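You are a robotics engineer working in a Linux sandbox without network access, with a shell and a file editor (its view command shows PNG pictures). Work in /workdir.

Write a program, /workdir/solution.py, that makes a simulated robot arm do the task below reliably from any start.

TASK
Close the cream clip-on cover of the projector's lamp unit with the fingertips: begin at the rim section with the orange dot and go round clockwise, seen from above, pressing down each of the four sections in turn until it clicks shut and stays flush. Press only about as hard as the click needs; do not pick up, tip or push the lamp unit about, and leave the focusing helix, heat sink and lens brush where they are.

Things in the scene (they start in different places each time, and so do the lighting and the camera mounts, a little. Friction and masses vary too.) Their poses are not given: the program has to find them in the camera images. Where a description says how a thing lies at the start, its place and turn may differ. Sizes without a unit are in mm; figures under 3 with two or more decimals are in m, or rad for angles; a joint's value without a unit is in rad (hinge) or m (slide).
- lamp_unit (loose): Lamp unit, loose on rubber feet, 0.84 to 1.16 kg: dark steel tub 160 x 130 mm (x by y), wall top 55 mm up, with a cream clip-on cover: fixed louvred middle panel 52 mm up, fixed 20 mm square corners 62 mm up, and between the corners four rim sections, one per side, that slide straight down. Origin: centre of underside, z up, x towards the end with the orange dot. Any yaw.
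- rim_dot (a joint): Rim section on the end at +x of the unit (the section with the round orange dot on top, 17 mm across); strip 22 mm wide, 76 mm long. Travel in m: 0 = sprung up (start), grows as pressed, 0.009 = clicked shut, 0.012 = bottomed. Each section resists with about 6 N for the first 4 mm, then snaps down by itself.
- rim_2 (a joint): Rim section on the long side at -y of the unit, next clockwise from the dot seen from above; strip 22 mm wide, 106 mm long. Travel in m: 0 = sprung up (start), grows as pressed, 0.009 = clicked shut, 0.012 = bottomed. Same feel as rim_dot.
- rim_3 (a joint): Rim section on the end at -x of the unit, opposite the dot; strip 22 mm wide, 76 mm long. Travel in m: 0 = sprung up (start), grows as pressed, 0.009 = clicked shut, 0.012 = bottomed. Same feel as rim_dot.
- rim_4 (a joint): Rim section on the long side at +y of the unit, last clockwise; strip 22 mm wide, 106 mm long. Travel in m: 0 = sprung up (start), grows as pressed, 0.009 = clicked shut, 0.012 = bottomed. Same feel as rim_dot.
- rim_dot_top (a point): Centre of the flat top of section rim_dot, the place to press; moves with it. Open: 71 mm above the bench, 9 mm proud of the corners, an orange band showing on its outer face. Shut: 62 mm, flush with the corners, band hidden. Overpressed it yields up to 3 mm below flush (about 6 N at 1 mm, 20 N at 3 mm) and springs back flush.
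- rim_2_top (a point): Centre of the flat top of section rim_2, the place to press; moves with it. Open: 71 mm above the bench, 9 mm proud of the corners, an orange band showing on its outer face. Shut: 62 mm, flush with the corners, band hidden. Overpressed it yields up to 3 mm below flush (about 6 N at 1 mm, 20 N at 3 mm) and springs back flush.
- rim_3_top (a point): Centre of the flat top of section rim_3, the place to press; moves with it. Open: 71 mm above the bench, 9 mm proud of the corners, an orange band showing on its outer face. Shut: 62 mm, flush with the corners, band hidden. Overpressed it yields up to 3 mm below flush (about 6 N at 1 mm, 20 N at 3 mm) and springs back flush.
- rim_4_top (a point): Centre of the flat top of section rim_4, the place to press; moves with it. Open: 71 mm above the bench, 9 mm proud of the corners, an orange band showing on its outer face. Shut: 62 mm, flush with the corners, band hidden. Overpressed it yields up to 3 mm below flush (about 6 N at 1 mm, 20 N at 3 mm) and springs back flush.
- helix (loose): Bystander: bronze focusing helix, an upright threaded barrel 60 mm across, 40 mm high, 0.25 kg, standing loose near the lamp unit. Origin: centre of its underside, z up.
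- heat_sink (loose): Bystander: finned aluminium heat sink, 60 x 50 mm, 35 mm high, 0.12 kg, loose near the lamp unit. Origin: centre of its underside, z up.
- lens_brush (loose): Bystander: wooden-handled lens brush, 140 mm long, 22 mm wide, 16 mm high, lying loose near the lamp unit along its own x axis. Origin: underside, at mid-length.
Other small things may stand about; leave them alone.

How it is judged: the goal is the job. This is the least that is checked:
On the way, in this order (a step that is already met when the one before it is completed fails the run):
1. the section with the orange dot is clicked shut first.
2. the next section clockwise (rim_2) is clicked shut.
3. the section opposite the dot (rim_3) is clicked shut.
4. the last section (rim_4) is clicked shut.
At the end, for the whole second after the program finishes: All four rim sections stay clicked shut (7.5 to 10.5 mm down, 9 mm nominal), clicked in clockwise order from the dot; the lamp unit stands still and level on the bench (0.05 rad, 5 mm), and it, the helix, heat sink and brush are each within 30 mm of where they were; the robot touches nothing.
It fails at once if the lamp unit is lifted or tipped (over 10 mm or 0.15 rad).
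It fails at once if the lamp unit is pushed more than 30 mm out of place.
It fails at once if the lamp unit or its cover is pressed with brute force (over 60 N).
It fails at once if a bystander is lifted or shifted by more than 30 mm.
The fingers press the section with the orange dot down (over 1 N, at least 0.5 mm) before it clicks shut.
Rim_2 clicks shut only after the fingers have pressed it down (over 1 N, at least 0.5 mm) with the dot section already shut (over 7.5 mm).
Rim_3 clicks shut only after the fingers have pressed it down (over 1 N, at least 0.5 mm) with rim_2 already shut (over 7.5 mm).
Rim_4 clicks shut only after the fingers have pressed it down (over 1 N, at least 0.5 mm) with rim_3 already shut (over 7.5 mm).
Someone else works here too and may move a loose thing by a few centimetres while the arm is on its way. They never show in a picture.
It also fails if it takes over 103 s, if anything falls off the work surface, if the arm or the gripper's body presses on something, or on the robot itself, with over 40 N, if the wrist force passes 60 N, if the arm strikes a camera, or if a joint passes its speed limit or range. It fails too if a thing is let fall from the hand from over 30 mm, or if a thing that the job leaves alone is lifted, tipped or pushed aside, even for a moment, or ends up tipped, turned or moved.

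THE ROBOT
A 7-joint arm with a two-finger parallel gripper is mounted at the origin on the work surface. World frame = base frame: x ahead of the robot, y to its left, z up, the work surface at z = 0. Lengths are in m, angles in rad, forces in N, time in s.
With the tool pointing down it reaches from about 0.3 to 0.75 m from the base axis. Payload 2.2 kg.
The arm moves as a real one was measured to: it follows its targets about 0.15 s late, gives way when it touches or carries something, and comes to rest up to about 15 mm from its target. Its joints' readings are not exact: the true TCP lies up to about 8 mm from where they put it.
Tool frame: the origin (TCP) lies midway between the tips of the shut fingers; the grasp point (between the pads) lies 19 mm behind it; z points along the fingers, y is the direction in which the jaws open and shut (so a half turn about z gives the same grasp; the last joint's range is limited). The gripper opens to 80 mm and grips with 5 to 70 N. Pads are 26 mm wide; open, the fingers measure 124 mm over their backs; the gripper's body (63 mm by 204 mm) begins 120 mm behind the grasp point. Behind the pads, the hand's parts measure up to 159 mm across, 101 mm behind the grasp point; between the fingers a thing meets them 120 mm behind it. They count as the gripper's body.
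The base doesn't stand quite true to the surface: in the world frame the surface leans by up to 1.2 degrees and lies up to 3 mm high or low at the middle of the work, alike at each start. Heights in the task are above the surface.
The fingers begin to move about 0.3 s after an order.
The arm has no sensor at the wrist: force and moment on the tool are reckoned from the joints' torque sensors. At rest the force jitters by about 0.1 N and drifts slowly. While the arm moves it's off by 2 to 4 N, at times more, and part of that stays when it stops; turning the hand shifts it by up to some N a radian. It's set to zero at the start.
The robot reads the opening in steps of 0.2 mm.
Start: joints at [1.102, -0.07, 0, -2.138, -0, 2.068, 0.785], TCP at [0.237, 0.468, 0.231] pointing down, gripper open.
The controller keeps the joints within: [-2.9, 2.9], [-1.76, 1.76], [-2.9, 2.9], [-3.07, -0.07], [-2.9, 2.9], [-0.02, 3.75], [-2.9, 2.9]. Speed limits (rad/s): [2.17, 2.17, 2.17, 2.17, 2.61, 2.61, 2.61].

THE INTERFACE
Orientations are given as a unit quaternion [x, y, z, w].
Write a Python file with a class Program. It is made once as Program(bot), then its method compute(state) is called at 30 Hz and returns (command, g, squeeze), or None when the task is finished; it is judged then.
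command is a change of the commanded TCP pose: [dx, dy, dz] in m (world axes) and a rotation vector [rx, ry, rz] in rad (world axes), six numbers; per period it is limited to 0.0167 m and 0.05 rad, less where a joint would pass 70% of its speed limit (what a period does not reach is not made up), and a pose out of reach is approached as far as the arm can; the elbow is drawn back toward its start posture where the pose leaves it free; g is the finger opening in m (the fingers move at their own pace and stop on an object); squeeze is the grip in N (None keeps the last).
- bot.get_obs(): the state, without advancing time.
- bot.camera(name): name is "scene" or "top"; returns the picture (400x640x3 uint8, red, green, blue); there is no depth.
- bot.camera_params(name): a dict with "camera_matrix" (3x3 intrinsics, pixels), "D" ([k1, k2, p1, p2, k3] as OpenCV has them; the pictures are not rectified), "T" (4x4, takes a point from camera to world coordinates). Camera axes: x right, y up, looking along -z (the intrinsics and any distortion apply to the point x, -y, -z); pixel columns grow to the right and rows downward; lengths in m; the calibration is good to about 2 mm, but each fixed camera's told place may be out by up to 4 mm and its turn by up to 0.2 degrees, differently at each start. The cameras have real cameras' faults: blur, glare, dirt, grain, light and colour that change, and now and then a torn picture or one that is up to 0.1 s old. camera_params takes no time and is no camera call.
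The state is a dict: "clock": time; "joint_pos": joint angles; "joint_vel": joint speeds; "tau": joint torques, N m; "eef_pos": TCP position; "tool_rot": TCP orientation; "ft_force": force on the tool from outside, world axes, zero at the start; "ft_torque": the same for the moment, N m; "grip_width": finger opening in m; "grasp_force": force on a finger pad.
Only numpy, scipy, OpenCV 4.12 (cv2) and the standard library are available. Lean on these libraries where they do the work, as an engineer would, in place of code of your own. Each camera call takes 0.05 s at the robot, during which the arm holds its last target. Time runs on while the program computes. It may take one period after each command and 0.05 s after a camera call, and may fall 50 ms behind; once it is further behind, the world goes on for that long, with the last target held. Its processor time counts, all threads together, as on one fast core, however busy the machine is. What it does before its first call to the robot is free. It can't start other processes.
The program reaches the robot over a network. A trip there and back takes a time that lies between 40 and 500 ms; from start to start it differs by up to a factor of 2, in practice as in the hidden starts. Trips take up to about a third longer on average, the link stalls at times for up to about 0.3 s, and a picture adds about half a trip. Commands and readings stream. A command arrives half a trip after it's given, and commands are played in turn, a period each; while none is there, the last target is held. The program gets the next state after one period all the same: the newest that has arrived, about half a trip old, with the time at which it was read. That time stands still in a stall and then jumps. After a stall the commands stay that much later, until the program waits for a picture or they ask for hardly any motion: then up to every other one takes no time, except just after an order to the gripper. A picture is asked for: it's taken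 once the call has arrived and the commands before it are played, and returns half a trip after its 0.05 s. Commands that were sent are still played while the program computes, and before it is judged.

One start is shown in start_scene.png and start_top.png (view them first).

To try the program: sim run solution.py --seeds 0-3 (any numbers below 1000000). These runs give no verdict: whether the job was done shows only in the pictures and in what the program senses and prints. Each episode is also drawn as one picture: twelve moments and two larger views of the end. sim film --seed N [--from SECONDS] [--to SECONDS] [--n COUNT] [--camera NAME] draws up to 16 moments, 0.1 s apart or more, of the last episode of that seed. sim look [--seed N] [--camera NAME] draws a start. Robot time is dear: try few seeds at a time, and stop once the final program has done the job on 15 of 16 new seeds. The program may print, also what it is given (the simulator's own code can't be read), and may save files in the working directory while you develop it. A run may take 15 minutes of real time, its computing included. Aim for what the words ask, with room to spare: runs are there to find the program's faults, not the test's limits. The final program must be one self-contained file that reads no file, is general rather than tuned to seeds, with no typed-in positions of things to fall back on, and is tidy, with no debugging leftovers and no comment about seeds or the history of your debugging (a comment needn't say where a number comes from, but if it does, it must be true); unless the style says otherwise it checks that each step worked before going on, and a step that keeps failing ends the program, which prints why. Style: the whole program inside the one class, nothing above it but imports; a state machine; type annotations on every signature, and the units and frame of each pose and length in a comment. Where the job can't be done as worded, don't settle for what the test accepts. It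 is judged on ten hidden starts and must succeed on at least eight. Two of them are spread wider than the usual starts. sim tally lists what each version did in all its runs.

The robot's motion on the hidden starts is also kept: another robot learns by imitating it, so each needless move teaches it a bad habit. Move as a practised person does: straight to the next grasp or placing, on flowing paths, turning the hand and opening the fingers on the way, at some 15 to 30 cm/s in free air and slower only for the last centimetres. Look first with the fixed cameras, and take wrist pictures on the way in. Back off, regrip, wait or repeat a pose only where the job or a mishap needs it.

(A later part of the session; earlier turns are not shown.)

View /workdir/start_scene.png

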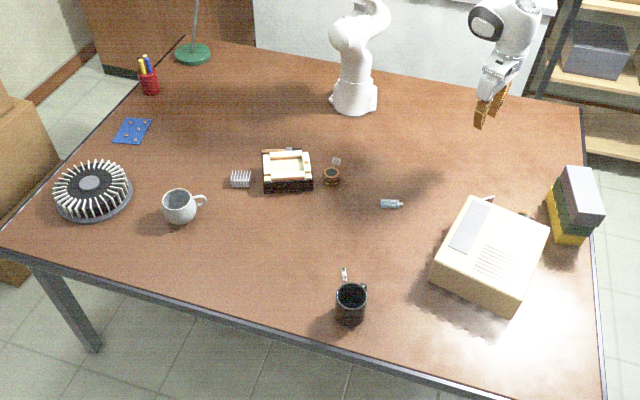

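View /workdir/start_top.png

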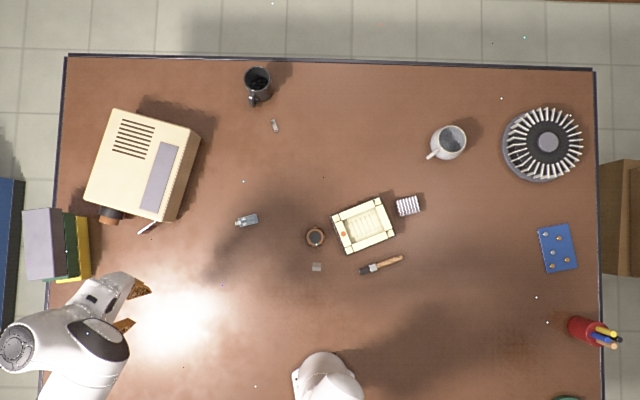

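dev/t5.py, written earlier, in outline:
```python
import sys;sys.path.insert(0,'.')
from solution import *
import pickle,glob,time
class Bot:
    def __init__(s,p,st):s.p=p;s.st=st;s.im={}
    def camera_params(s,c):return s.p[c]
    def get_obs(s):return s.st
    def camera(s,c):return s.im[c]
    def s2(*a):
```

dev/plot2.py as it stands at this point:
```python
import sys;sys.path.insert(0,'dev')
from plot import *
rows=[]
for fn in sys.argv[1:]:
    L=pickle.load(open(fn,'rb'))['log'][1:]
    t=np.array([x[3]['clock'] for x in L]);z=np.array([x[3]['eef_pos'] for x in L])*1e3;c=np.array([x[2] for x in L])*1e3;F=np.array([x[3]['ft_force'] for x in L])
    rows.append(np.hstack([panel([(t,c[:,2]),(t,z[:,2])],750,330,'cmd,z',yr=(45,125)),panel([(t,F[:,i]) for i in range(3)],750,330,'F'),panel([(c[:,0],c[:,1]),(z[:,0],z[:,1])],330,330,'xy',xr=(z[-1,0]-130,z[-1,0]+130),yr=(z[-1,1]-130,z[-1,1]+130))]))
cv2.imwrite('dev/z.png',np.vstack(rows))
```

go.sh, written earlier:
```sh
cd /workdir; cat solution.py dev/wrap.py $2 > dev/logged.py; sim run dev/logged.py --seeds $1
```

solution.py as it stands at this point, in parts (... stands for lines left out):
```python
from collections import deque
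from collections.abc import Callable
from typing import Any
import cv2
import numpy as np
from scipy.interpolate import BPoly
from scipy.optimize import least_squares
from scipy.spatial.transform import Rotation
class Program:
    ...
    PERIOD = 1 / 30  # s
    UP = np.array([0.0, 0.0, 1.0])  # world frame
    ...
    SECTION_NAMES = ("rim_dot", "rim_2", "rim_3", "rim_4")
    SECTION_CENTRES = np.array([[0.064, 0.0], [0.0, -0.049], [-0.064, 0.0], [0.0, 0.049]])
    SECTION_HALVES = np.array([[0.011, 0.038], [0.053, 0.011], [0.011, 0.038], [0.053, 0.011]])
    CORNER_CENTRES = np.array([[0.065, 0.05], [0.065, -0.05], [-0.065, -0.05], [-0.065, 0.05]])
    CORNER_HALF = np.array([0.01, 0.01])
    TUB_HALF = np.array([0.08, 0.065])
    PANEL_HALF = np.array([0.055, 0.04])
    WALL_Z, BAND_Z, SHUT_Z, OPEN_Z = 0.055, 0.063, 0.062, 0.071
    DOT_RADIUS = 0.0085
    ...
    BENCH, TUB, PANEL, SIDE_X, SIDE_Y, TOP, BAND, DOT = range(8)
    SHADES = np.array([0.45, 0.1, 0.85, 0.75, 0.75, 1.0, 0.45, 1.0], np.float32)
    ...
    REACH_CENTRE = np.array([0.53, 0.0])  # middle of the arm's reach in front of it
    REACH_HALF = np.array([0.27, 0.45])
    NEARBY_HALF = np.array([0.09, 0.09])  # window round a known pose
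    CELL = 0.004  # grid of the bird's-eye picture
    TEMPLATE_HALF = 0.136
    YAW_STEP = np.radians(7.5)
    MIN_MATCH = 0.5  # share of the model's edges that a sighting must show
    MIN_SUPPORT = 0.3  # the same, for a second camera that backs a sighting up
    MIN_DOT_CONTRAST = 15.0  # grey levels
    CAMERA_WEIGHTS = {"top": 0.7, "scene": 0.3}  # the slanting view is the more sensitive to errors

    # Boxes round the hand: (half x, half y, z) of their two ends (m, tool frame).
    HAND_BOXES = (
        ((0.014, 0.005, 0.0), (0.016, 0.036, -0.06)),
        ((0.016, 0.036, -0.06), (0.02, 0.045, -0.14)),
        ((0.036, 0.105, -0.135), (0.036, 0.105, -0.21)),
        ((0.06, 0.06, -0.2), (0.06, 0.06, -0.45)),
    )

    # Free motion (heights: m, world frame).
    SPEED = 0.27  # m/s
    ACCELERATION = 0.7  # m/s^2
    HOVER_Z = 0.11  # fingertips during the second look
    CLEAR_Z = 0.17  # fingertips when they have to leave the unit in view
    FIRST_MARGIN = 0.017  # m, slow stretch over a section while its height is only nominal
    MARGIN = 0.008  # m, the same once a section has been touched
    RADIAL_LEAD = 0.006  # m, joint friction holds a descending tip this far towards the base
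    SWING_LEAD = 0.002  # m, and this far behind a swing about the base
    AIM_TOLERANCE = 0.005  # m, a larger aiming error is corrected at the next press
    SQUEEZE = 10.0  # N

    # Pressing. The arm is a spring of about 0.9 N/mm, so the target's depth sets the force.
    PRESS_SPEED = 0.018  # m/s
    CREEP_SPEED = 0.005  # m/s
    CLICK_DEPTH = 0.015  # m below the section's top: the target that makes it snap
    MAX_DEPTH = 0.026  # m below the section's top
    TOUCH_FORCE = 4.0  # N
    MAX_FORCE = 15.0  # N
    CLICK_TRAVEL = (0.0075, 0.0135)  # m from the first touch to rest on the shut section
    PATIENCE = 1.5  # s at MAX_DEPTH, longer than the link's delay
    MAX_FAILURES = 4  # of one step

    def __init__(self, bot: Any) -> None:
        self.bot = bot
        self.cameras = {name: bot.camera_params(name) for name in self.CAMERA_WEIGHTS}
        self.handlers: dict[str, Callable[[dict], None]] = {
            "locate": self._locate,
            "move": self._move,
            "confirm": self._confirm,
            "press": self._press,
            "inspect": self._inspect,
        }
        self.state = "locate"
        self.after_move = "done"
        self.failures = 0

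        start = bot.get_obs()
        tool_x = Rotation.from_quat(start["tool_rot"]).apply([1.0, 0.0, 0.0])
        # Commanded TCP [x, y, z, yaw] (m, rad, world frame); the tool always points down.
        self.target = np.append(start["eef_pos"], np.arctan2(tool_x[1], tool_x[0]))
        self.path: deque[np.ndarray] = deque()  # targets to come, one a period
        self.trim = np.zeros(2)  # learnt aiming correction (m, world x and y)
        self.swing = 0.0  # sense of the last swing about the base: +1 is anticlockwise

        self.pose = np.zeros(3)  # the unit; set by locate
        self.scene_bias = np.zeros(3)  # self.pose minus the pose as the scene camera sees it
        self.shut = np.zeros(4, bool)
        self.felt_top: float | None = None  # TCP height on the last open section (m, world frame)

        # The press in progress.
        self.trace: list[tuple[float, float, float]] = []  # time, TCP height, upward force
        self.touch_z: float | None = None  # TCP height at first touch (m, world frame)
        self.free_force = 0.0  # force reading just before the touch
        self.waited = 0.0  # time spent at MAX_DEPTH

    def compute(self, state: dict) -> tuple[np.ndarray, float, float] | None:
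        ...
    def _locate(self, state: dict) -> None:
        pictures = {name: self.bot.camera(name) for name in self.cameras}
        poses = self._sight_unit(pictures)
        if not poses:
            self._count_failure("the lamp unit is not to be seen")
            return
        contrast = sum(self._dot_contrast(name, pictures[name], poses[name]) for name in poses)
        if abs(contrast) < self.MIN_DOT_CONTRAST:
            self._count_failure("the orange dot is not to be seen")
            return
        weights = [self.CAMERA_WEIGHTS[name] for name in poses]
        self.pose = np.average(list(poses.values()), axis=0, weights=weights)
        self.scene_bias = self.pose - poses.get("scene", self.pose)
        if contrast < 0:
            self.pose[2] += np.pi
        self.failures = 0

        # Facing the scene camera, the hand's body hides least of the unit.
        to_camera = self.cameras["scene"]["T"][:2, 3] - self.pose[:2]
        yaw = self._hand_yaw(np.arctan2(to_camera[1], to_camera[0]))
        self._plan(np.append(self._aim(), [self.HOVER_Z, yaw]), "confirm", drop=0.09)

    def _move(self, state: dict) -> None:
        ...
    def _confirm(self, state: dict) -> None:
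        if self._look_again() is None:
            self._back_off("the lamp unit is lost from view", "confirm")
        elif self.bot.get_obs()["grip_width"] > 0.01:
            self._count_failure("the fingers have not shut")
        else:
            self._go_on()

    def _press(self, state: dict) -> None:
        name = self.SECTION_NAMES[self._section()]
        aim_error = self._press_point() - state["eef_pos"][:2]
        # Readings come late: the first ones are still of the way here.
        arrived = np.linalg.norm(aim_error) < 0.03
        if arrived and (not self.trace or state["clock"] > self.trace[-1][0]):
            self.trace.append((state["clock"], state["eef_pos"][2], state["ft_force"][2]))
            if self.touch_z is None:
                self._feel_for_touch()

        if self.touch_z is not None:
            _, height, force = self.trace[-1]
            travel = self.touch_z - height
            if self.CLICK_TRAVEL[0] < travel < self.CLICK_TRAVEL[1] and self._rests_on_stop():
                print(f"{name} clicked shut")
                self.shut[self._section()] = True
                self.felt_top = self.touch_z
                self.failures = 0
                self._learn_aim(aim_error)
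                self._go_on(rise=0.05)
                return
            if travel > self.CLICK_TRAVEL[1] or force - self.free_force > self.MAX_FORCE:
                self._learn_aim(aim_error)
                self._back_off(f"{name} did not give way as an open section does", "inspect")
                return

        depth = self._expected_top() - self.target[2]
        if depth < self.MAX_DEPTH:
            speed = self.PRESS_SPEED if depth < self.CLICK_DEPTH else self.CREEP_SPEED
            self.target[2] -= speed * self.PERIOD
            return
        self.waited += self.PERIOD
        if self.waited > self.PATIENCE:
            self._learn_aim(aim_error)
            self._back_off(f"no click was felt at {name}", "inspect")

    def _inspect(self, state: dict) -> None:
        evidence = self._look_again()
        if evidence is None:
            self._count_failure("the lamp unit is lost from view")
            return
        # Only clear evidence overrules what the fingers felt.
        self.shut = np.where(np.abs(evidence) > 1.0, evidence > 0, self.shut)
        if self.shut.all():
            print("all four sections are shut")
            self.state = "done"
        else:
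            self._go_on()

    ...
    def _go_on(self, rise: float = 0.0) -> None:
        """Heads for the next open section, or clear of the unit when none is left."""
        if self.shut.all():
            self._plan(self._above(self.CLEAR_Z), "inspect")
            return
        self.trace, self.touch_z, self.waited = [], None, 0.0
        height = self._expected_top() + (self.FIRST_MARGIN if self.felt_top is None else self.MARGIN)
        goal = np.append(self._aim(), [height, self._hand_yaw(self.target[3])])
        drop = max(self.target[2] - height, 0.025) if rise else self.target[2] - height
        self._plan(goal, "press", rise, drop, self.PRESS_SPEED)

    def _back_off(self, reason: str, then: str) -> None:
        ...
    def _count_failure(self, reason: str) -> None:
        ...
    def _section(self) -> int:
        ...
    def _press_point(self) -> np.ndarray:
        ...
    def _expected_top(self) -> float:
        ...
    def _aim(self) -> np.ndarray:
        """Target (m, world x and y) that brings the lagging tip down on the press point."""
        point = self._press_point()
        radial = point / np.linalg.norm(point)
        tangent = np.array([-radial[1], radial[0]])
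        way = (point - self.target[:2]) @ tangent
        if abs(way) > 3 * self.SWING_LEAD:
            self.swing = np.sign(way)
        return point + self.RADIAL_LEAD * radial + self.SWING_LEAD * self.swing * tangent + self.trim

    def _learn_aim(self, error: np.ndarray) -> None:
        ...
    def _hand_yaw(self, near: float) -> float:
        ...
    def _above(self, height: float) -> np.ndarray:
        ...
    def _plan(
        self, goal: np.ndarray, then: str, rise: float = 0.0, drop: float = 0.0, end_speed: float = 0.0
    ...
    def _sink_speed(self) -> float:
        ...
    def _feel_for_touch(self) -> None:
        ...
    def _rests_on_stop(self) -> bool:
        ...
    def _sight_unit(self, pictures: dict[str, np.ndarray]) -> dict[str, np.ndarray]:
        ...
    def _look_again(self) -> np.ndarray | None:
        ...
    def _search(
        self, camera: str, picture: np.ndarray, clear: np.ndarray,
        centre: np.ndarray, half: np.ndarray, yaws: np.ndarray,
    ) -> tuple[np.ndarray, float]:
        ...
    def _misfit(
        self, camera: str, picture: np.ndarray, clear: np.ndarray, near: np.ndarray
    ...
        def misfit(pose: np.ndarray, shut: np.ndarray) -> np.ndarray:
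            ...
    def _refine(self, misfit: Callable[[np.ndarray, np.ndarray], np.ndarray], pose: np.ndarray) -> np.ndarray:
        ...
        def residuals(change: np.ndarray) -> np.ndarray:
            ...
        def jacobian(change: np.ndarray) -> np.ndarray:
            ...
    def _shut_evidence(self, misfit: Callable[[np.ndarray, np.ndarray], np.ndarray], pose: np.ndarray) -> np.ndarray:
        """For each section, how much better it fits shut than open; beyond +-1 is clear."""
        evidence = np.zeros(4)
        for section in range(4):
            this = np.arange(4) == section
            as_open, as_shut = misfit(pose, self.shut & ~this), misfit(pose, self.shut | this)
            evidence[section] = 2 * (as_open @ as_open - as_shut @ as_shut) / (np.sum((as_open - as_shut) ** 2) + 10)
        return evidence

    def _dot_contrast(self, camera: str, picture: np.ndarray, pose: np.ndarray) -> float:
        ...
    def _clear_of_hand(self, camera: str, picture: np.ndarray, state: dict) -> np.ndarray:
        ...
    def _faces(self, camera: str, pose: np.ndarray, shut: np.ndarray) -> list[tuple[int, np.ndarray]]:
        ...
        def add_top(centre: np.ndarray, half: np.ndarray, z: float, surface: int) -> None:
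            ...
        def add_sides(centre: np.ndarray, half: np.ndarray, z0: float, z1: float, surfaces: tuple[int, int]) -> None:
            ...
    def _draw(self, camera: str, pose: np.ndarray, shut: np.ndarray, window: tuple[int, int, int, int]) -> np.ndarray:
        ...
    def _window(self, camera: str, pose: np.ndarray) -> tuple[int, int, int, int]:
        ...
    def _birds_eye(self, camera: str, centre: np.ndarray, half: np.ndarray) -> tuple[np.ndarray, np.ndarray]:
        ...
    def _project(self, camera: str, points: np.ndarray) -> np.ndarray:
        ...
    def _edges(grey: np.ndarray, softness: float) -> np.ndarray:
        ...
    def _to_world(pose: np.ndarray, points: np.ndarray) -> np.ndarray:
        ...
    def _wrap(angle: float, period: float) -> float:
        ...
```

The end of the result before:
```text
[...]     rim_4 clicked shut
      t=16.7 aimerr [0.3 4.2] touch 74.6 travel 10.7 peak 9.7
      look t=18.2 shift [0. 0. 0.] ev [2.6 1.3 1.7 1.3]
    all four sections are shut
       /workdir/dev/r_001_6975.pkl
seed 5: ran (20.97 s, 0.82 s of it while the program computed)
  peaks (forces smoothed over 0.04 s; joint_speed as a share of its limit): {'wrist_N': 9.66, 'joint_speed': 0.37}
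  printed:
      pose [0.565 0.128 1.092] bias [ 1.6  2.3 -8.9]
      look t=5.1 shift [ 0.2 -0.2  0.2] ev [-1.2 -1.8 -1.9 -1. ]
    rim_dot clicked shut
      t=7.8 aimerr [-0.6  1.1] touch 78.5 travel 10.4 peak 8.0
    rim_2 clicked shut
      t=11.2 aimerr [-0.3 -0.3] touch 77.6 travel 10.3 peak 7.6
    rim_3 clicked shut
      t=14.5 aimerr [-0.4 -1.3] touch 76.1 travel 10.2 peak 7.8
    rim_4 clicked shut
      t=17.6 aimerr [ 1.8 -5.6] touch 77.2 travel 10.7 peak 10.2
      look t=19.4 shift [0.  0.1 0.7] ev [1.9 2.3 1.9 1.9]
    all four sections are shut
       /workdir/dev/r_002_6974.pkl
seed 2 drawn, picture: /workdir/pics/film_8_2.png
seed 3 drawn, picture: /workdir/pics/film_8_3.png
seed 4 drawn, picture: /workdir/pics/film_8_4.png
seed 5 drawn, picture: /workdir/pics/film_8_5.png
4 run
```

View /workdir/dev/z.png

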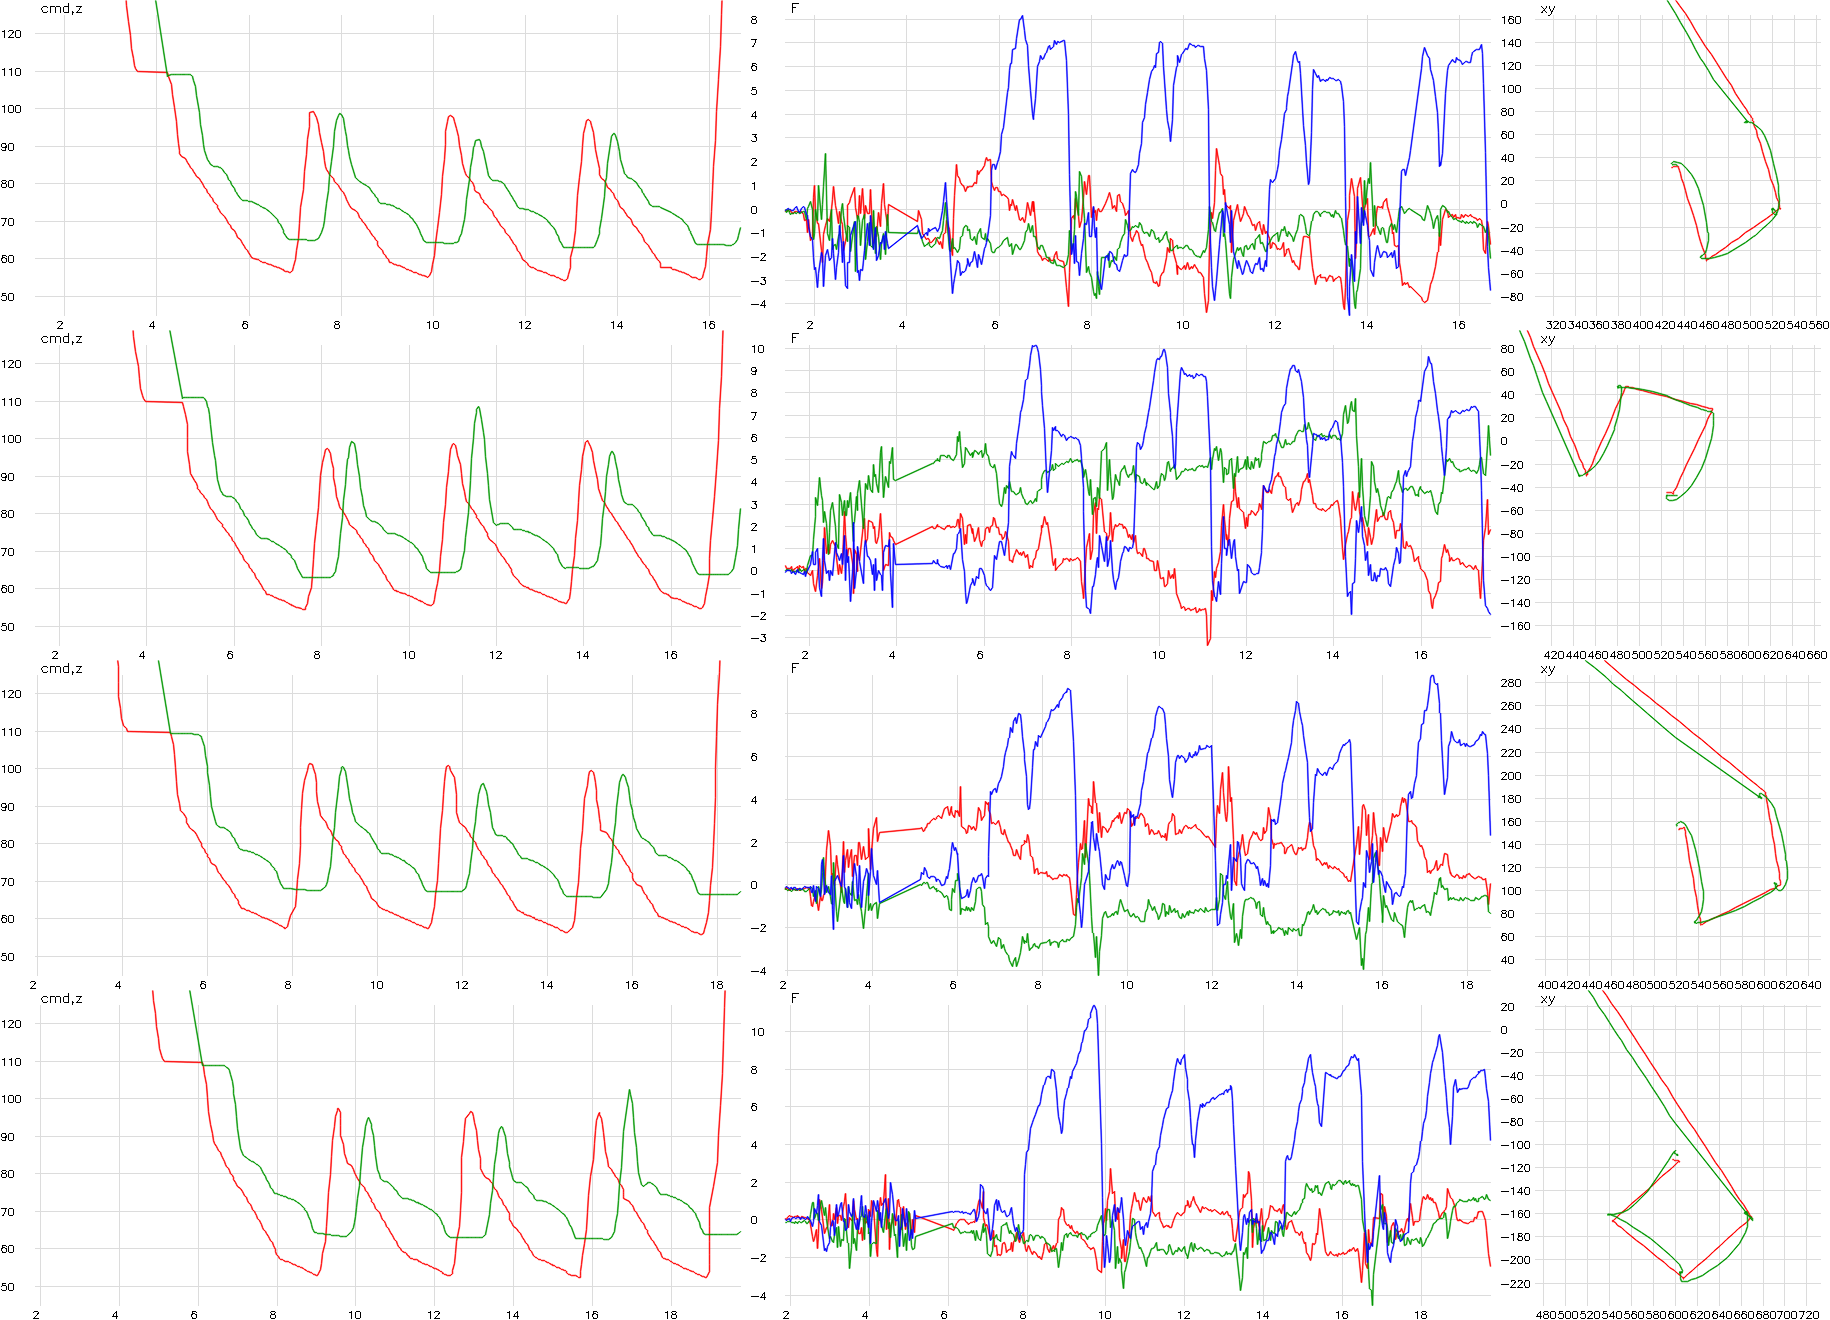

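```bash
cd /workdir; cat > dev/t6.py <<'E'
import sys,pickle,numpy as np,cv2
sys.path.insert(0,'.');sys.path.insert(0,'dev')
from t5 import *
A=[];tiles=[]
for fn in sys.argv[1:]:
    d=pickle.load(open(fn,'rb'));L=d['log'];P=Program(Bot(d['p'],L[0][3]));prev=L[0][3]['eef_pos'][:2]
    for k in range(4):
        l=[x for x in L if x[0]=='press' and x[1]==k]
        if not l: continue
        x=l[-1];pt=P._to_world(x[4],np.r_[P.SECTION_CENTRES[k],0])[:2];r=pt/np.linalg.norm(pt);B=np.array([r,[-r[1],r[0]]])
        A.append(np.r_[k,B@(pt-prev),B@(x[3]['eef_pos'][:2]-x[2][:2]),B@(x[3]['eef_pos'][:2]-pt)]*1e3);prev=pt
    sc=[x for x in d['pics'] if x[0]=='scene'];c=P._project('scene',np.r_[d['pose'][:2],.06][None])[0].astype(int)
    tiles.append(np.vstack([cv2.resize(x[1][c[1]-60:c[1]+60,c[0]-75:c[0]+75],None,fx=3,fy=3,interpolation=cv2.INTER_CUBIC) for x in (sc[0],sc[1],sc[-1])]))
A=np.array(A);print('k way(r,t) tip-cmd(r,t) tip-goal(r,t)');print(A[np.lexsort((A[:,2],A[:,0]>0))].round(1) if len(A)<20 else '');print('mean',A.mean(0),'sd',A.std(0),'max',abs(A).max(0))
cv2.imwrite('dev/z.png',np.hstack(tiles[:4])[:,:,::-1])
E
python3 dev/t6.py dev/r_*; sim film --seed 2 --from 5 --to 20 --n 16
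```

View /workdir/dev/z.png

```text
k way(r,t) tip-cmd(r,t) tip-goal(r,t)
[[   0.   562.2 -509.7   -5.9    3.4    0.1    1.4]
 [   0.   239.4 -480.9   -5.4   -0.7    0.6   -2.7]
 [   0.   197.7 -426.9   -5.2   -1.6    0.8   -3.6]
 [   0.   257.8 -375.7   -5.7    0.7    0.3   -1.3]
 [1000.     0.2  -80.6   -5.7    2.2    0.3    0.2]
 [1000.    25.9  -76.3   -7.3   -0.5   -1.3   -2.5]
 [3000.   -29.7  -75.    -5.8   -2.3    0.1   -4.2]
 [1000.   -40.6  -69.6   -4.8    3.5    1.2    1.5]
 [2000.   -62.2  -51.3   -5.1    3.8    0.9    1.8]
 [2000.   -76.9  -24.3   -5.4    3.2    0.6    1.2]
 [2000.    78.2  -19.7   -2.5   -1.7    3.5   -3.7]
 [2000.   -77.    23.9   -5.5    4.1    0.5    6.1]
 [3000.    50.5   62.8   -3.4    4.9    2.4    5.8]
 [1000.    42.2   68.7   -7.    -0.2   -1.     1.8]
 [3000.   -20.2   78.    -5.     2.     1.     4. ]
 [3000.     8.6   80.1   -6.2    3.9   -0.2    5.9]]
mean [1500.     72.26 -117.27   -5.38    1.55    0.6     0.74] sd [1118.03  163.02  200.39    1.15    2.34    1.13    3.4 ] max [3000.    562.2   509.69    7.33    4.9     3.54    6.1 ]
picture: /workdir/pics/part_0_2.png
```

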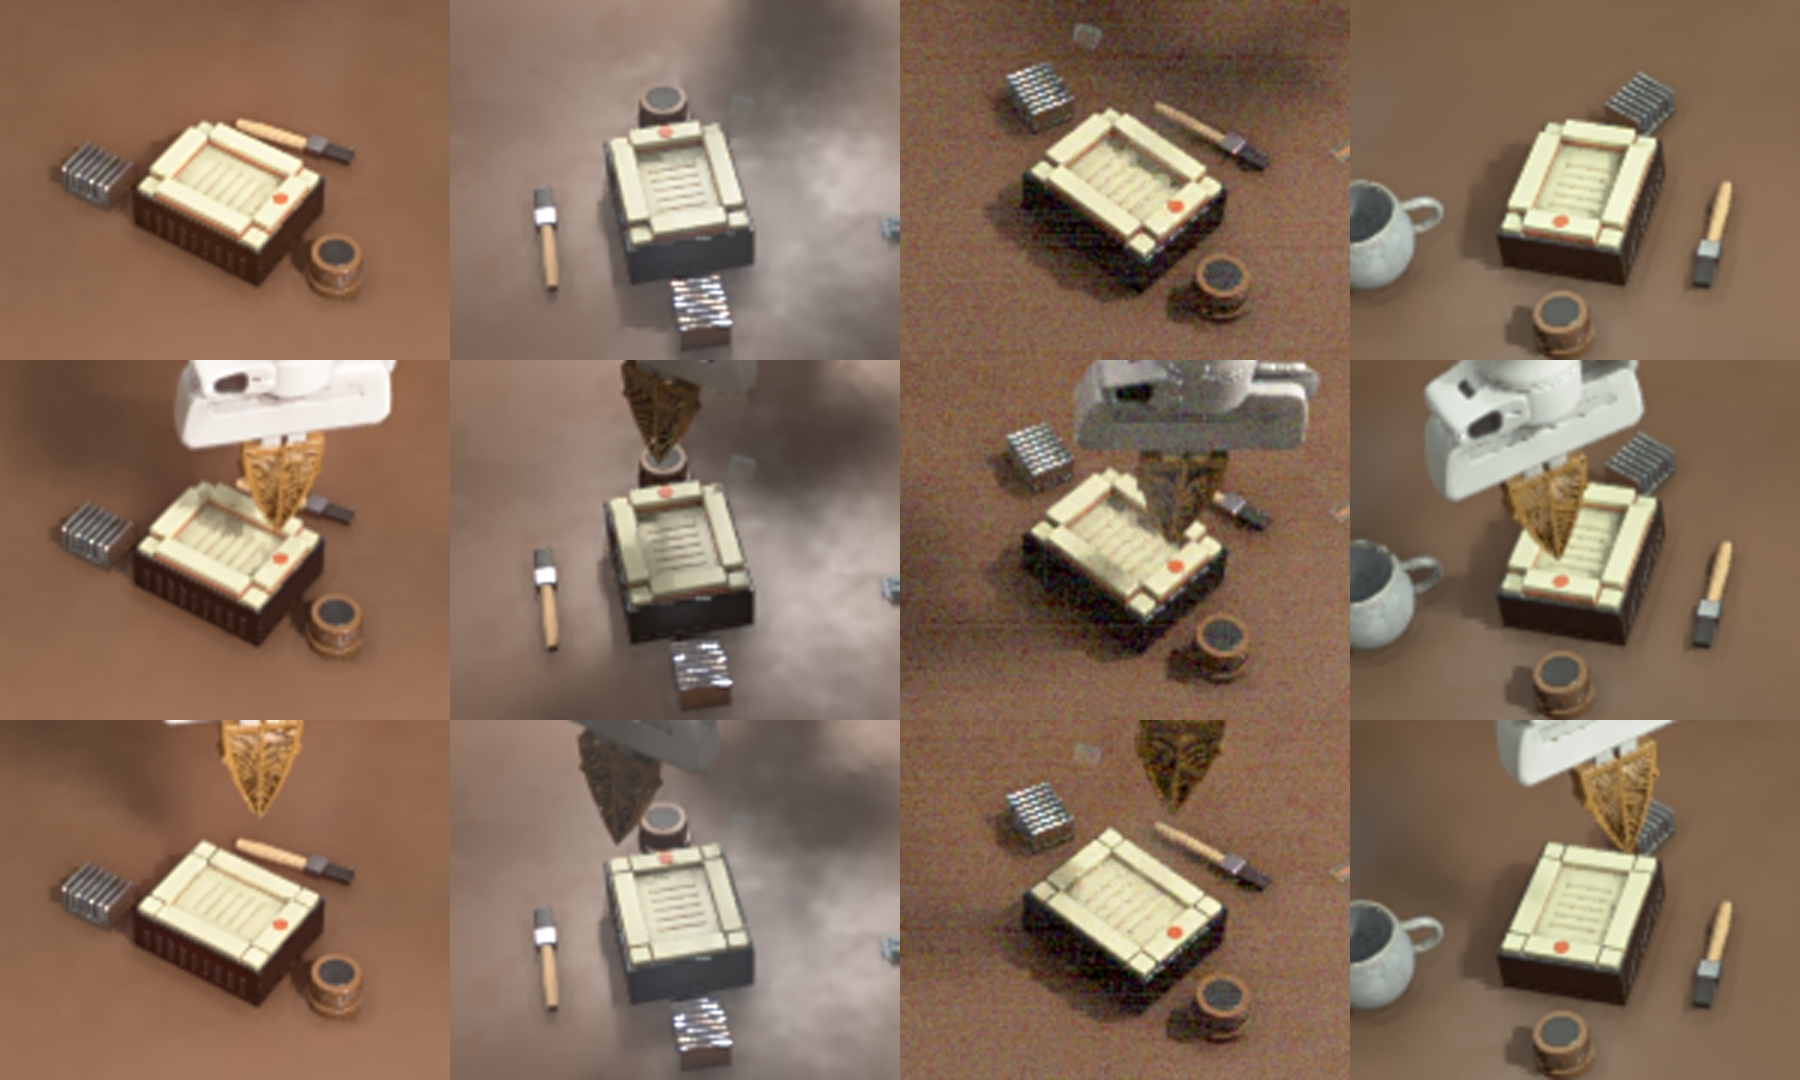

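```bash
cd /workdir; python3 - <<'E'
s=open('solution.py').read()
def rep(a,b):
    global s
    assert s.count(a)==1,a
    s=s.replace(a,b)
rep("ACCELERATION = 0.7","ACCELERATION = 0.55")
rep("MARGIN = 0.008  #","MARGIN = 0.009  #")
rep("RADIAL_LEAD = 0.006","RADIAL_LEAD = 0.0055")
rep("    SWING_LEAD = 0.002  # m, and this far behind a swing about the base\n","")
rep("        self.swing = 0.0  # sense of the last swing about the base: +1 is anticlockwise\n","")
rep('''        radial = point / np.linalg.norm(point)
        tangent = np.array([-radial[1], radial[0]])
        way = (point - self.target[:2]) @ tangent
        if abs(way) > 3 * self.SWING_LEAD:
            self.swing = np.sign(way)
        return point + self.RADIAL_LEAD * radial + self.SWING_LEAD * self.swing * tangent + self.trim
''','''        return point * (1 + self.RADIAL_LEAD / np.linalg.norm(point)) + self.trim
''')
rep("AIM_TOLERANCE = 0.005","AIM_TOLERANCE = 0.006")
a=s.index("    def _press(self");b=s.index("    def _inspect(self")
s=s[:a]+'''    def _press(self, state: dict) -> None:
        name = self.SECTION_NAMES[self._section()]
        aim_error = self._press_point() - state["eef_pos"][:2]
        height, force = state["eef_pos"][2], state["ft_force"][2]
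        # Readings come late: the first ones are still of the way here.
        arrived = np.linalg.norm(aim_error) < self.ARRIVAL_RADIUS
        if arrived and (not self.trace or state["clock"] > self.trace[-1][0]):
            self.trace.append((state["clock"], height, force))
            if self.touch_z is None:
                self._feel_for_touch()
        touched = self.touch_z is not None
        travel = self._expected_top() - height
        depth = self._expected_top() - self.target[2]

        if arrived and travel > self.MAX_TRAVEL:
            mishap = f"the fingertips missed {name}"
        elif touched and travel > self.CLICK_TRAVEL and self._rests_on_stop():
            print(f"{name} clicked shut")
            self.shut[self._section()] = True
            self.felt_top = self.touch_z
            self.failures = 0
            self._learn_aim(aim_error)
            self._go_on(rise=self.HOP_RISE)
            return
        elif touched and force - self.free_force > self.MAX_FORCE:
            mishap = f"{name} does not give way"
        elif depth < self.MAX_DEPTH:
            self.target[2] -= self.PERIOD * (self.PRESS_SPEED if depth < self.CLICK_DEPTH else self.CREEP_SPEED)
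            return
        elif self.waited < self.PATIENCE:
            self.waited += self.PERIOD
            return
        else:
            mishap = f"no click was felt at {name}"
        self._learn_aim(aim_error)
        self._back_off(mishap, "inspect")

'''+s[b:]
rep("    CLICK_TRAVEL = (0.0075, 0.0135)  # m from the first touch to rest on the shut section\n",
"    CLICK_TRAVEL = 0.0075  # m, least travel of the tip from the open to the shut section\n    MAX_TRAVEL = 0.014  # m, a tip that sinks further is not on the section\n    ARRIVAL_RADIUS = 0.03  # m round the press point, within which readings belong to the press\n")
rep("    FIRST_MARGIN =","    APPROACH_DROP = 0.09  # m, upright handle at the end of the way in\n    HOP_RISE, HOP_DROP = 0.05, 0.025  # m, upright handles of the arc between two sections\n    FIRST_MARGIN =")
rep('"confirm", drop=0.09)','"confirm", drop=self.APPROACH_DROP)')
rep("drop = max(self.target[2] - height, 0.025) if rise else self.target[2] - height","drop = self.HOP_DROP if rise else self.target[2] - height")
rep("np.abs(evidence) > 1.0","np.abs(evidence) > self.MIN_EVIDENCE")
rep("    CAMERA_WEIGHTS =","    MIN_EVIDENCE = 0.25  # for calling a section shut or open from a picture\n    CAMERA_WEIGHTS =")
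rep('how much better it fits shut than open; beyond +-1 is clear.','about +1 if it looks shut, -1 if it looks open and 0 if it is hidden.')
rep("evidence[section] = 2 * (as_open @ as_open - as_shut @ as_shut) / (np.sum((as_open - as_shut) ** 2) + 10)",
"difference = as_open - as_shut\n            evidence[section] = (as_open @ as_open - as_shut @ as_shut) / (difference @ difference + 10)")
open('solution.py','w').write(s)
E
cat > dev/inj.py <<'E'

_L=Program
class Program(_L):
    # fault injection: wrong beliefs stand in for a unit that has been moved
    def __init__(s,b):
        super().__init__(b); s.done=set()
    def once(s,k):
        if k in s.done: return False
        s.done.add(k); print('  INJECT',k); return True
    def shift(s,dx,dy,dt=0):
        s.pose=np.r_[s._to_world(s.pose,np.array([dx,dy,0.]))[:2],s.pose[2]+dt]
    def _hand_yaw(s,n):
        if s.state=='locate' and s.once('moved on the way'): s.shift(.03,-.04,.25)
        return super()._hand_yaw(n)
    def _go_on(s,rise=0.):
        k=int(s.shut.sum())
        if k==0 and s.once('panel'): s.shift(-.035,0)
        elif k==1 and s.once('outside'): s.shift(0,-.03)
        elif k==2 and s.once('already shut'): s.shut[1]=False
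        elif k==3 and s.once('edge'): s.shift(0,.013)
        super()._go_on(rise)
E
bash dev/go.sh 9 dev/inj.py;bash dev/go.sh 11 dev/inj.py; python3 dev/plot2.py $(ls dev/r_* | tail -2)
```

View /workdir/dev/z.png

```text
seed 9: ran (39.52 s, 1.22 s of it while the program computed)
  peaks (forces smoothed over 0.04 s; joint_speed as a share of its limit): {'wrist_N': 18.86, 'joint_speed': 0.31}
  printed:
      INJECT moved on the way
      pose [0.574 0.01  4.751] bias [ 4.2 -1.7 -9.6]
      look t=5.3 shift [  45.4   21.3 -252.5] ev [-0.8 -0.7 -0.9 -1.1]
      INJECT panel
      t=9.9 aimerr [ 0.2 -2.9] touch 57.3 travel 1.0 peak 15.0
    trying again: rim_dot does not give way
      look t=11.8 shift [ -7.4 -34.5  -0.1] ev [-0.8 -0.7 -0.9 -1.1]
    rim_dot clicked shut
      t=15.1 aimerr [-0.1 -2.5] touch 75.6 travel 10.6 peak 9.1
      INJECT outside
      t=18.3 aimerr [-0.1 -3.6] None
    trying again: the fingertips missed rim_2
      look t=20.1 shift [29.5 -6.  -1.7] ev [ 0.9 -0.7 -0.9 -1.1]
    rim_2 clicked shut
      t=23.2 aimerr [ 0.6 -3.4] touch 76.4 travel 10.6 peak 9.1
      INJECT already shut
      t=27.9 aimerr [ 0.2 -3.4] touch 67.0 travel 2.8 peak 15.1
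    trying again: rim_2 does not give way
      look t=29.6 shift [ 2.1 -0.7  3.7] ev [ 0.9  0.6 -0.8 -1.5]
    rim_3 clicked shut
      t=32.8 aimerr [ 1.5 -3.5] touch 77.7 travel 10.4 peak 7.8
      INJECT edge
    rim_4 clicked shut
      t=36.2 aimerr [-1.3  0.2] touch 77.0 travel 10.2 peak 7.3
      look t=38.0 shift [-12.8   2.3   2. ] ev [1.  1.  0.7 1. ]
    all four sections are shut
       /workdir/dev/r_004_11135.pkl
seed 9 drawn, picture: /workdir/pics/film_9_9.png
1 run
seed 11: ran (36.3 s, 1.15 s of it while the program computed)
  peaks (forces smoothed over 0.04 s; joint_speed as a share of its limit): {'wrist_N': 18.57, 'joint_speed': 0.37}
  printed:
      INJECT moved on the way
      pose [ 0.435 -0.033  4.09 ] bias [-4.2  1.4  1.9]
      look t=4.8 shift [  48.6  -11.3 -250. ] ev [-1.  -0.8 -0.7 -1.4]
      INJECT panel
      t=8.3 aimerr [-1.9  0.2] None
    trying again: the fingertips missed rim_dot
      look t=9.8 shift [-26.6 -22.5   1.3] ev [-0.6 -0.8 -1.1 -1.3]
    rim_dot clicked shut
      t=13.1 aimerr [-0.6 -2.2] touch 72.9 travel 10.8 peak 8.9
      INJECT outside
      t=16.2 aimerr [-0.4  0.8] None
    trying again: the fingertips missed rim_2
      look t=17.9 shift [ 19.1 -23.   -2.6] ev [ 0.8 -0.7 -0.9 -1.2]
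    rim_2 clicked shut
      t=20.9 aimerr [-0.1 -2.9] touch 74.2 travel 10.8 peak 8.3
      INJECT already shut
      t=25.4 aimerr [-0.2 -2.9] touch 64.9 travel 3.4 peak 15.3
    trying again: rim_2 does not give way
      look t=27.0 shift [0. 0. 0.] ev [ 0.7  0.9 -1.1 -1.5]
    rim_3 clicked shut
      t=30.1 aimerr [0.6 0.6] touch 75.0 travel 10.6 peak 9.7
      INJECT edge
    rim_4 clicked shut
      t=33.4 aimerr [0.6 0.7] touch 73.4 travel 10.5 peak 9.3
      look t=34.9 shift [-8.5 10.2 -0.4] ev [0.9 1.  0.7 0.8]
    all four sections are shut
       /workdir/dev/r_005_12167.pkl
seed 11 drawn, picture: /workdir/pics/film_10_11.png
1 run
```

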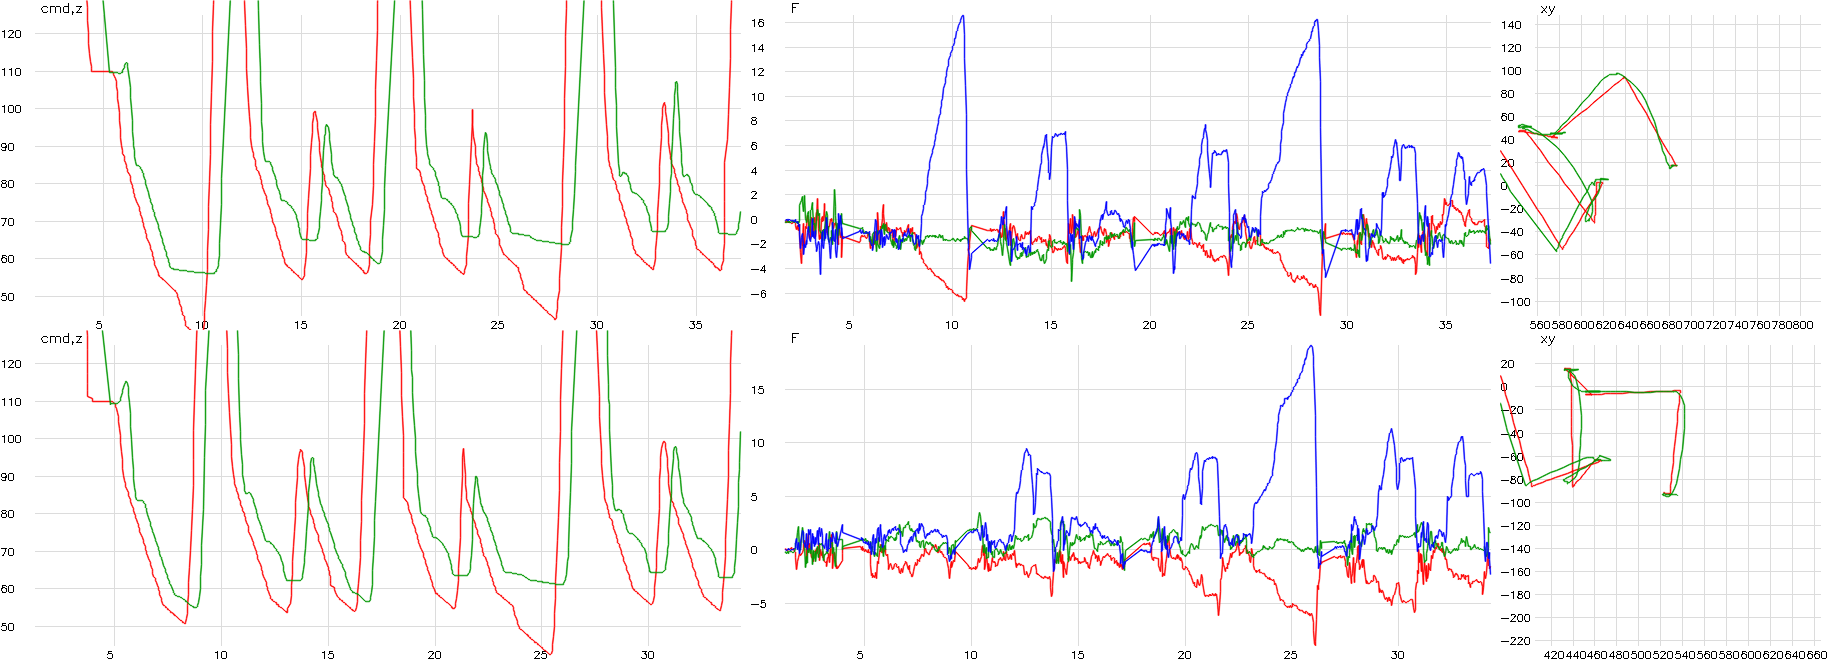

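```bash
cd /workdir; cat > dev/t7.py <<'E'
import pickle,glob,cv2,numpy as np
n=0
for f in sorted(glob.glob('dev/[der]_*.pkl')):
    d=pickle.load(open(f,'rb'));pics=d.get('pics') or d['im']
    for cam in('top','scene'):
        ims=[p[1] for p in pics if p[0]==cam]
        G=[cv2.GaussianBlur(i[...,1].astype('f4'),(0,0),1) for i in ims];G=[g-cv2.GaussianBlur(g,(0,0),5) for g in G]
        for k,g in enumerate(G[1:]):
            n+=1;sh=[]
            for r in range(10,380,30):
                m=cv2.matchTemplate(g[r-6:r+26],G[0][r:r+20,30:610],cv2.TM_CCOEFF_NORMED);_,v,_,(x,y)=cv2.minMaxLoc(m);sh.append((x-30,y-6) if v>.3 else (0,0))
            if np.any(sh):print(f,cam,k+1,sh);cv2.imwrite('dev/torn.png',np.hstack([ims[0],ims[k+1]])[:,:,::-1])
print(n)
E
python3 dev/t7.py; awk 'length>120' solution.py | wc -l; sed -n 1,215p solution.py
```

```text
dev/e_000_4442.pkl scene 6 [(0, 1), (0, 0), (0, 0), (0, 0), (0, 0), (0, 0), (0, 0), (0, 0), (0, 0), (0, 0), (0, 0), (0, 0), (0, 0)]
dev/e_000_4442.pkl scene 7 [(0, -1), (0, 0), (0, 0), (0, 0), (0, 0), (0, 0), (0, 0), (0, 0), (0, 0), (0, 0), (0, 0), (0, 0), (0, 0)]
dev/e_001_4443.pkl scene 5 [(0, 1), (0, 0), (0, 0), (0, 0), (0, 0), (0, 0), (0, 0), (0, 0), (0, 0), (0, 0), (0, 0), (0, 0), (0, 0)]
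dev/e_001_4443.pkl scene 8 [(0, 0), (0, 0), (0, 0), (0, 0), (0, 0), (0, 0), (0, 0), (0, 1), (0, 0), (0, 0), (0, 0), (0, 0), (0, 0)]
dev/e_001_4443.pkl scene 9 [(0, 1), (0, 0), (0, 0), (0, 0), (0, 0), (0, 0), (0, 0), (0, 1), (0, 0), (0, 0), (0, 0), (0, 0), (0, 0)]
dev/r_000_6973.pkl scene 2 [(0, 0), (0, 0), (0, 0), (0, 0), (0, 0), (0, 1), (0, 0), (0, 0), (0, 0), (0, 0), (0, 0), (0, 0), (0, 0)]
dev/r_001_6975.pkl scene 2 [(0, 0), (0, 0), (0, 0), (0, 0), (0, 0), (0, 1), (0, 0), (0, 0), (0, 0), (0, 0), (0, 0), (0, 0), (0, 0)]
dev/r_003_6972.pkl scene 2 [(0, 0), (0, 1), (0, 0), (0, 0), (0, 0), (0, 1), (0, 0), (0, 0), (0, 0), (0, 0), (0, 0), (0, 0), (0, 0)]
dev/r_004_11135.pkl scene 2 [(0, 0), (0, 1), (0, 0), (0, 0), (0, 0), (0, 0), (0, 0), (0, 0), (0, 0), (0, 0), (0, 0), (0, 0), (0, 0)]
dev/r_004_11135.pkl scene 3 [(0, 0), (0, 0), (0, 0), (0, 1), (0, 0), (0, 0), (0, 0), (0, 0), (0, 0), (0, 0), (0, 0), (0, 0), (0, 0)]
dev/r_004_11135.pkl scene 5 [(0, 0), (0, 0), (0, 0), (0, 0), (0, 0), (0, 0), (0, 0), (0, 1), (0, 0), (0, 0), (0, 0), (0, 0), (0, 0)]
dev/r_005_12167.pkl scene 1 [(-11, -6), (0, 0), (0, 0), (0, 0), (0, 0), (0, 0), (0, 0), (0, 0), (0, 0), (0, 0), (0, 0), (0, 0), (0, 0)]
46
0
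from collections import deque
from collections.abc import Callable
from typing import Any

import cv2
import numpy as np
from scipy.interpolate import BPoly
from scipy.optimize import least_squares
from scipy.spatial.transform import Rotation


class Program:
    """Clicks the lamp unit's four rim sections shut, clockwise from the orange dot.

    States:
      locate   find the unit and its dot with both cameras
      move     play a planned path, then enter the state that it leads to
      confirm  look again from over the unit, since someone may have moved it
      press    push one section down with the shut fingertips until its click is felt
      inspect  check in a picture that all four sections are shut
      done     finished, or given up

    Lengths are in m, angles in rad, forces in N and times in s. The world frame is the robot's
    base frame. The unit frame has its origin in the middle of the unit's underside, z up and
    x towards the dot. A "pose" is the unit's [x, y, yaw] in the world frame.
    """

    PERIOD = 1 / 30  # s
    UP = np.array([0.0, 0.0, 1.0])  # world frame

    # The lamp unit (m, unit frame). Sections are listed in the order of pressing.
    SECTION_NAMES = ("rim_dot", "rim_2", "rim_3", "rim_4")
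    SECTION_CENTRES = np.array([[0.064, 0.0], [0.0, -0.049], [-0.064, 0.0], [0.0, 0.049]])
    SECTION_HALVES = np.array([[0.011, 0.038], [0.053, 0.011], [0.011, 0.038], [0.053, 0.011]])
    CORNER_CENTRES = np.array([[0.065, 0.05], [0.065, -0.05], [-0.065, -0.05], [-0.065, 0.05]])
    CORNER_HALF = np.array([0.01, 0.01])
    TUB_HALF = np.array([0.08, 0.065])
    PANEL_HALF = np.array([0.055, 0.04])
    WALL_Z, BAND_Z, SHUT_Z, OPEN_Z = 0.055, 0.063, 0.062, 0.071
    DOT_RADIUS = 0.0085

    # Surfaces of the drawn model, and their rough brightness for the coarse search.
    BENCH, TUB, PANEL, SIDE_X, SIDE_Y, TOP, BAND, DOT = range(8)
    SHADES = np.array([0.45, 0.1, 0.85, 0.75, 0.75, 1.0, 0.45, 1.0], np.float32)

    # Search (m, world frame).
    REACH_CENTRE = np.array([0.53, 0.0])  # middle of the arm's reach in front of it
    REACH_HALF = np.array([0.27, 0.45])
    NEARBY_HALF = np.array([0.09, 0.09])  # window round a known pose
    CELL = 0.004  # grid of the bird's-eye picture
    TEMPLATE_HALF = 0.136
    YAW_STEP = np.radians(7.5)
    MIN_MATCH = 0.5  # share of the model's edges that a sighting must show
    MIN_SUPPORT = 0.3  # the same, for a second camera that backs a sighting up
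    MIN_DOT_CONTRAST = 15.0  # grey levels
    MIN_EVIDENCE = 0.25  # for calling a section shut or open from a picture
    CAMERA_WEIGHTS = {"top": 0.7, "scene": 0.3}  # the slanting view is the more sensitive to errors

    # Boxes round the hand: (half x, half y, z) of their two ends (m, tool frame).
    HAND_BOXES = (
        ((0.014, 0.005, 0.0), (0.016, 0.036, -0.06)),
        ((0.016, 0.036, -0.06), (0.02, 0.045, -0.14)),
        ((0.036, 0.105, -0.135), (0.036, 0.105, -0.21)),
        ((0.06, 0.06, -0.2), (0.06, 0.06, -0.45)),
    )

    # Free motion (heights: m, world frame).
    SPEED = 0.27  # m/s
    ACCELERATION = 0.55  # m/s^2
    HOVER_Z = 0.11  # fingertips during the second look
    CLEAR_Z = 0.17  # fingertips when they have to leave the unit in view
    APPROACH_DROP = 0.09  # m, upright handle at the end of the way in
    HOP_RISE, HOP_DROP = 0.05, 0.025  # m, upright handles of the arc between two sections
    FIRST_MARGIN = 0.017  # m, slow stretch over a section while its height is only nominal
    MARGIN = 0.009  # m, the same once a section has been touched
    RADIAL_LEAD = 0.0055  # m, joint friction holds a descending tip this far towards the base
    AIM_TOLERANCE = 0.006  # m, a larger aiming error is corrected at the next press
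    SQUEEZE = 10.0  # N

    # Pressing. The arm is a spring of about 0.9 N/mm, so the target's depth sets the force.
    PRESS_SPEED = 0.018  # m/s
    CREEP_SPEED = 0.005  # m/s
    CLICK_DEPTH = 0.015  # m below the section's top: the target that makes it snap
    MAX_DEPTH = 0.026  # m below the section's top
    TOUCH_FORCE = 4.0  # N
    MAX_FORCE = 15.0  # N
    CLICK_TRAVEL = 0.0075  # m, least travel of the tip from the open to the shut section
    MAX_TRAVEL = 0.014  # m, a tip that sinks further is not on the section
    ARRIVAL_RADIUS = 0.03  # m round the press point, within which readings belong to the press
    PATIENCE = 1.5  # s at MAX_DEPTH, longer than the link's delay
    MAX_FAILURES = 4  # of one step

    def __init__(self, bot: Any) -> None:
        self.bot = bot
        self.cameras = {name: bot.camera_params(name) for name in self.CAMERA_WEIGHTS}
        self.handlers: dict[str, Callable[[dict], None]] = {
            "locate": self._locate,
            "move": self._move,
            "confirm": self._confirm,
            "press": self._press,
            "inspect": self._inspect,
        }
        self.state = "locate"
        self.after_move = "done"
        self.failures = 0

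        start = bot.get_obs()
        tool_x = Rotation.from_quat(start["tool_rot"]).apply([1.0, 0.0, 0.0])
        # Commanded TCP [x, y, z, yaw] (m, rad, world frame); the tool always points down.
        self.target = np.append(start["eef_pos"], np.arctan2(tool_x[1], tool_x[0]))
        self.path: deque[np.ndarray] = deque()  # targets to come, one a period
        self.trim = np.zeros(2)  # learnt aiming correction (m, world x and y)

        self.pose = np.zeros(3)  # the unit; set by locate
        self.scene_bias = np.zeros(3)  # self.pose minus the pose as the scene camera sees it
        self.shut = np.zeros(4, bool)
        self.felt_top: float | None = None  # TCP height on the last open section (m, world frame)

        # The press in progress.
        self.trace: list[tuple[float, float, float]] = []  # time, TCP height, upward force
        self.touch_z: float | None = None  # TCP height at first touch (m, world frame)
        self.free_force = 0.0  # force reading just before the touch
        self.waited = 0.0  # time spent at MAX_DEPTH

    def compute(self, state: dict) -> tuple[np.ndarray, float, float] | None:
        before = self.target.copy()
        self.handlers[self.state](state)
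        if self.state == "done":
            return None
        dx, dy, dz, turn = self.target - before
        return np.array([dx, dy, dz, 0.0, 0.0, turn]), 0.0, self.SQUEEZE

    # ------------------------------------------------------------------ states

    def _locate(self, state: dict) -> None:
        pictures = {name: self.bot.camera(name) for name in self.cameras}
        poses = self._sight_unit(pictures)
        if not poses:
            self._count_failure("the lamp unit is not to be seen")
            return
        contrast = sum(self._dot_contrast(name, pictures[name], poses[name]) for name in poses)
        if abs(contrast) < self.MIN_DOT_CONTRAST:
            self._count_failure("the orange dot is not to be seen")
            return
        weights = [self.CAMERA_WEIGHTS[name] for name in poses]
        self.pose = np.average(list(poses.values()), axis=0, weights=weights)
        self.scene_bias = self.pose - poses.get("scene", self.pose)
        if contrast < 0:
            self.pose[2] += np.pi
        self.failures = 0

        # Facing the scene camera, the hand's body hides least of the unit.
        to_camera = self.cameras["scene"]["T"][:2, 3] - self.pose[:2]
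        yaw = self._hand_yaw(np.arctan2(to_camera[1], to_camera[0]))
        self._plan(np.append(self._aim(), [self.HOVER_Z, yaw]), "confirm", drop=self.APPROACH_DROP)

    def _move(self, state: dict) -> None:
        self.target = self.path.popleft()
        if not self.path:
            self.state = self.after_move

    def _confirm(self, state: dict) -> None:
        if self._look_again() is None:
            self._back_off("the lamp unit is lost from view", "confirm")
        elif self.bot.get_obs()["grip_width"] > 0.01:
            self._count_failure("the fingers have not shut")
        else:
            self._go_on()

    def _press(self, state: dict) -> None:
        name = self.SECTION_NAMES[self._section()]
        aim_error = self._press_point() - state["eef_pos"][:2]
        height, force = state["eef_pos"][2], state["ft_force"][2]
        # Readings come late: the first ones are still of the way here.
        arrived = np.linalg.norm(aim_error) < self.ARRIVAL_RADIUS
        if arrived and (not self.trace or state["clock"] > self.trace[-1][0]):
            self.trace.append((state["clock"], height, force))
            if self.touch_z is None:
                self._feel_for_touch()
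        touched = self.touch_z is not None
        travel = self._expected_top() - height
        depth = self._expected_top() - self.target[2]

        if arrived and travel > self.MAX_TRAVEL:
            mishap = f"the fingertips missed {name}"
        elif touched and travel > self.CLICK_TRAVEL and self._rests_on_stop():
            print(f"{name} clicked shut")
            self.shut[self._section()] = True
            self.felt_top = self.touch_z
            self.failures = 0
            self._learn_aim(aim_error)
            self._go_on(rise=self.HOP_RISE)
            return
        elif touched and force - self.free_force > self.MAX_FORCE:
            mishap = f"{name} does not give way"
        elif depth < self.MAX_DEPTH:
            self.target[2] -= self.PERIOD * (self.PRESS_SPEED if depth < self.CLICK_DEPTH else self.CREEP_SPEED)
            return
        elif self.waited < self.PATIENCE:
            self.waited += self.PERIOD
            return
        else:
            mishap = f"no click was felt at {name}"
        self._learn_aim(aim_error)
        self._back_off(mishap, "inspect")

    def _inspect(self, state: dict) -> None:
        evidence = self._look_again()
        if evidence is None:
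            self._count_failure("the lamp unit is lost from view")
            return
        # Only clear evidence overrules what the fingers felt.
        self.shut = np.where(np.abs(evidence) > self.MIN_EVIDENCE, evidence > 0, self.shut)
        if self.shut.all():
            print("all four sections are shut")
```

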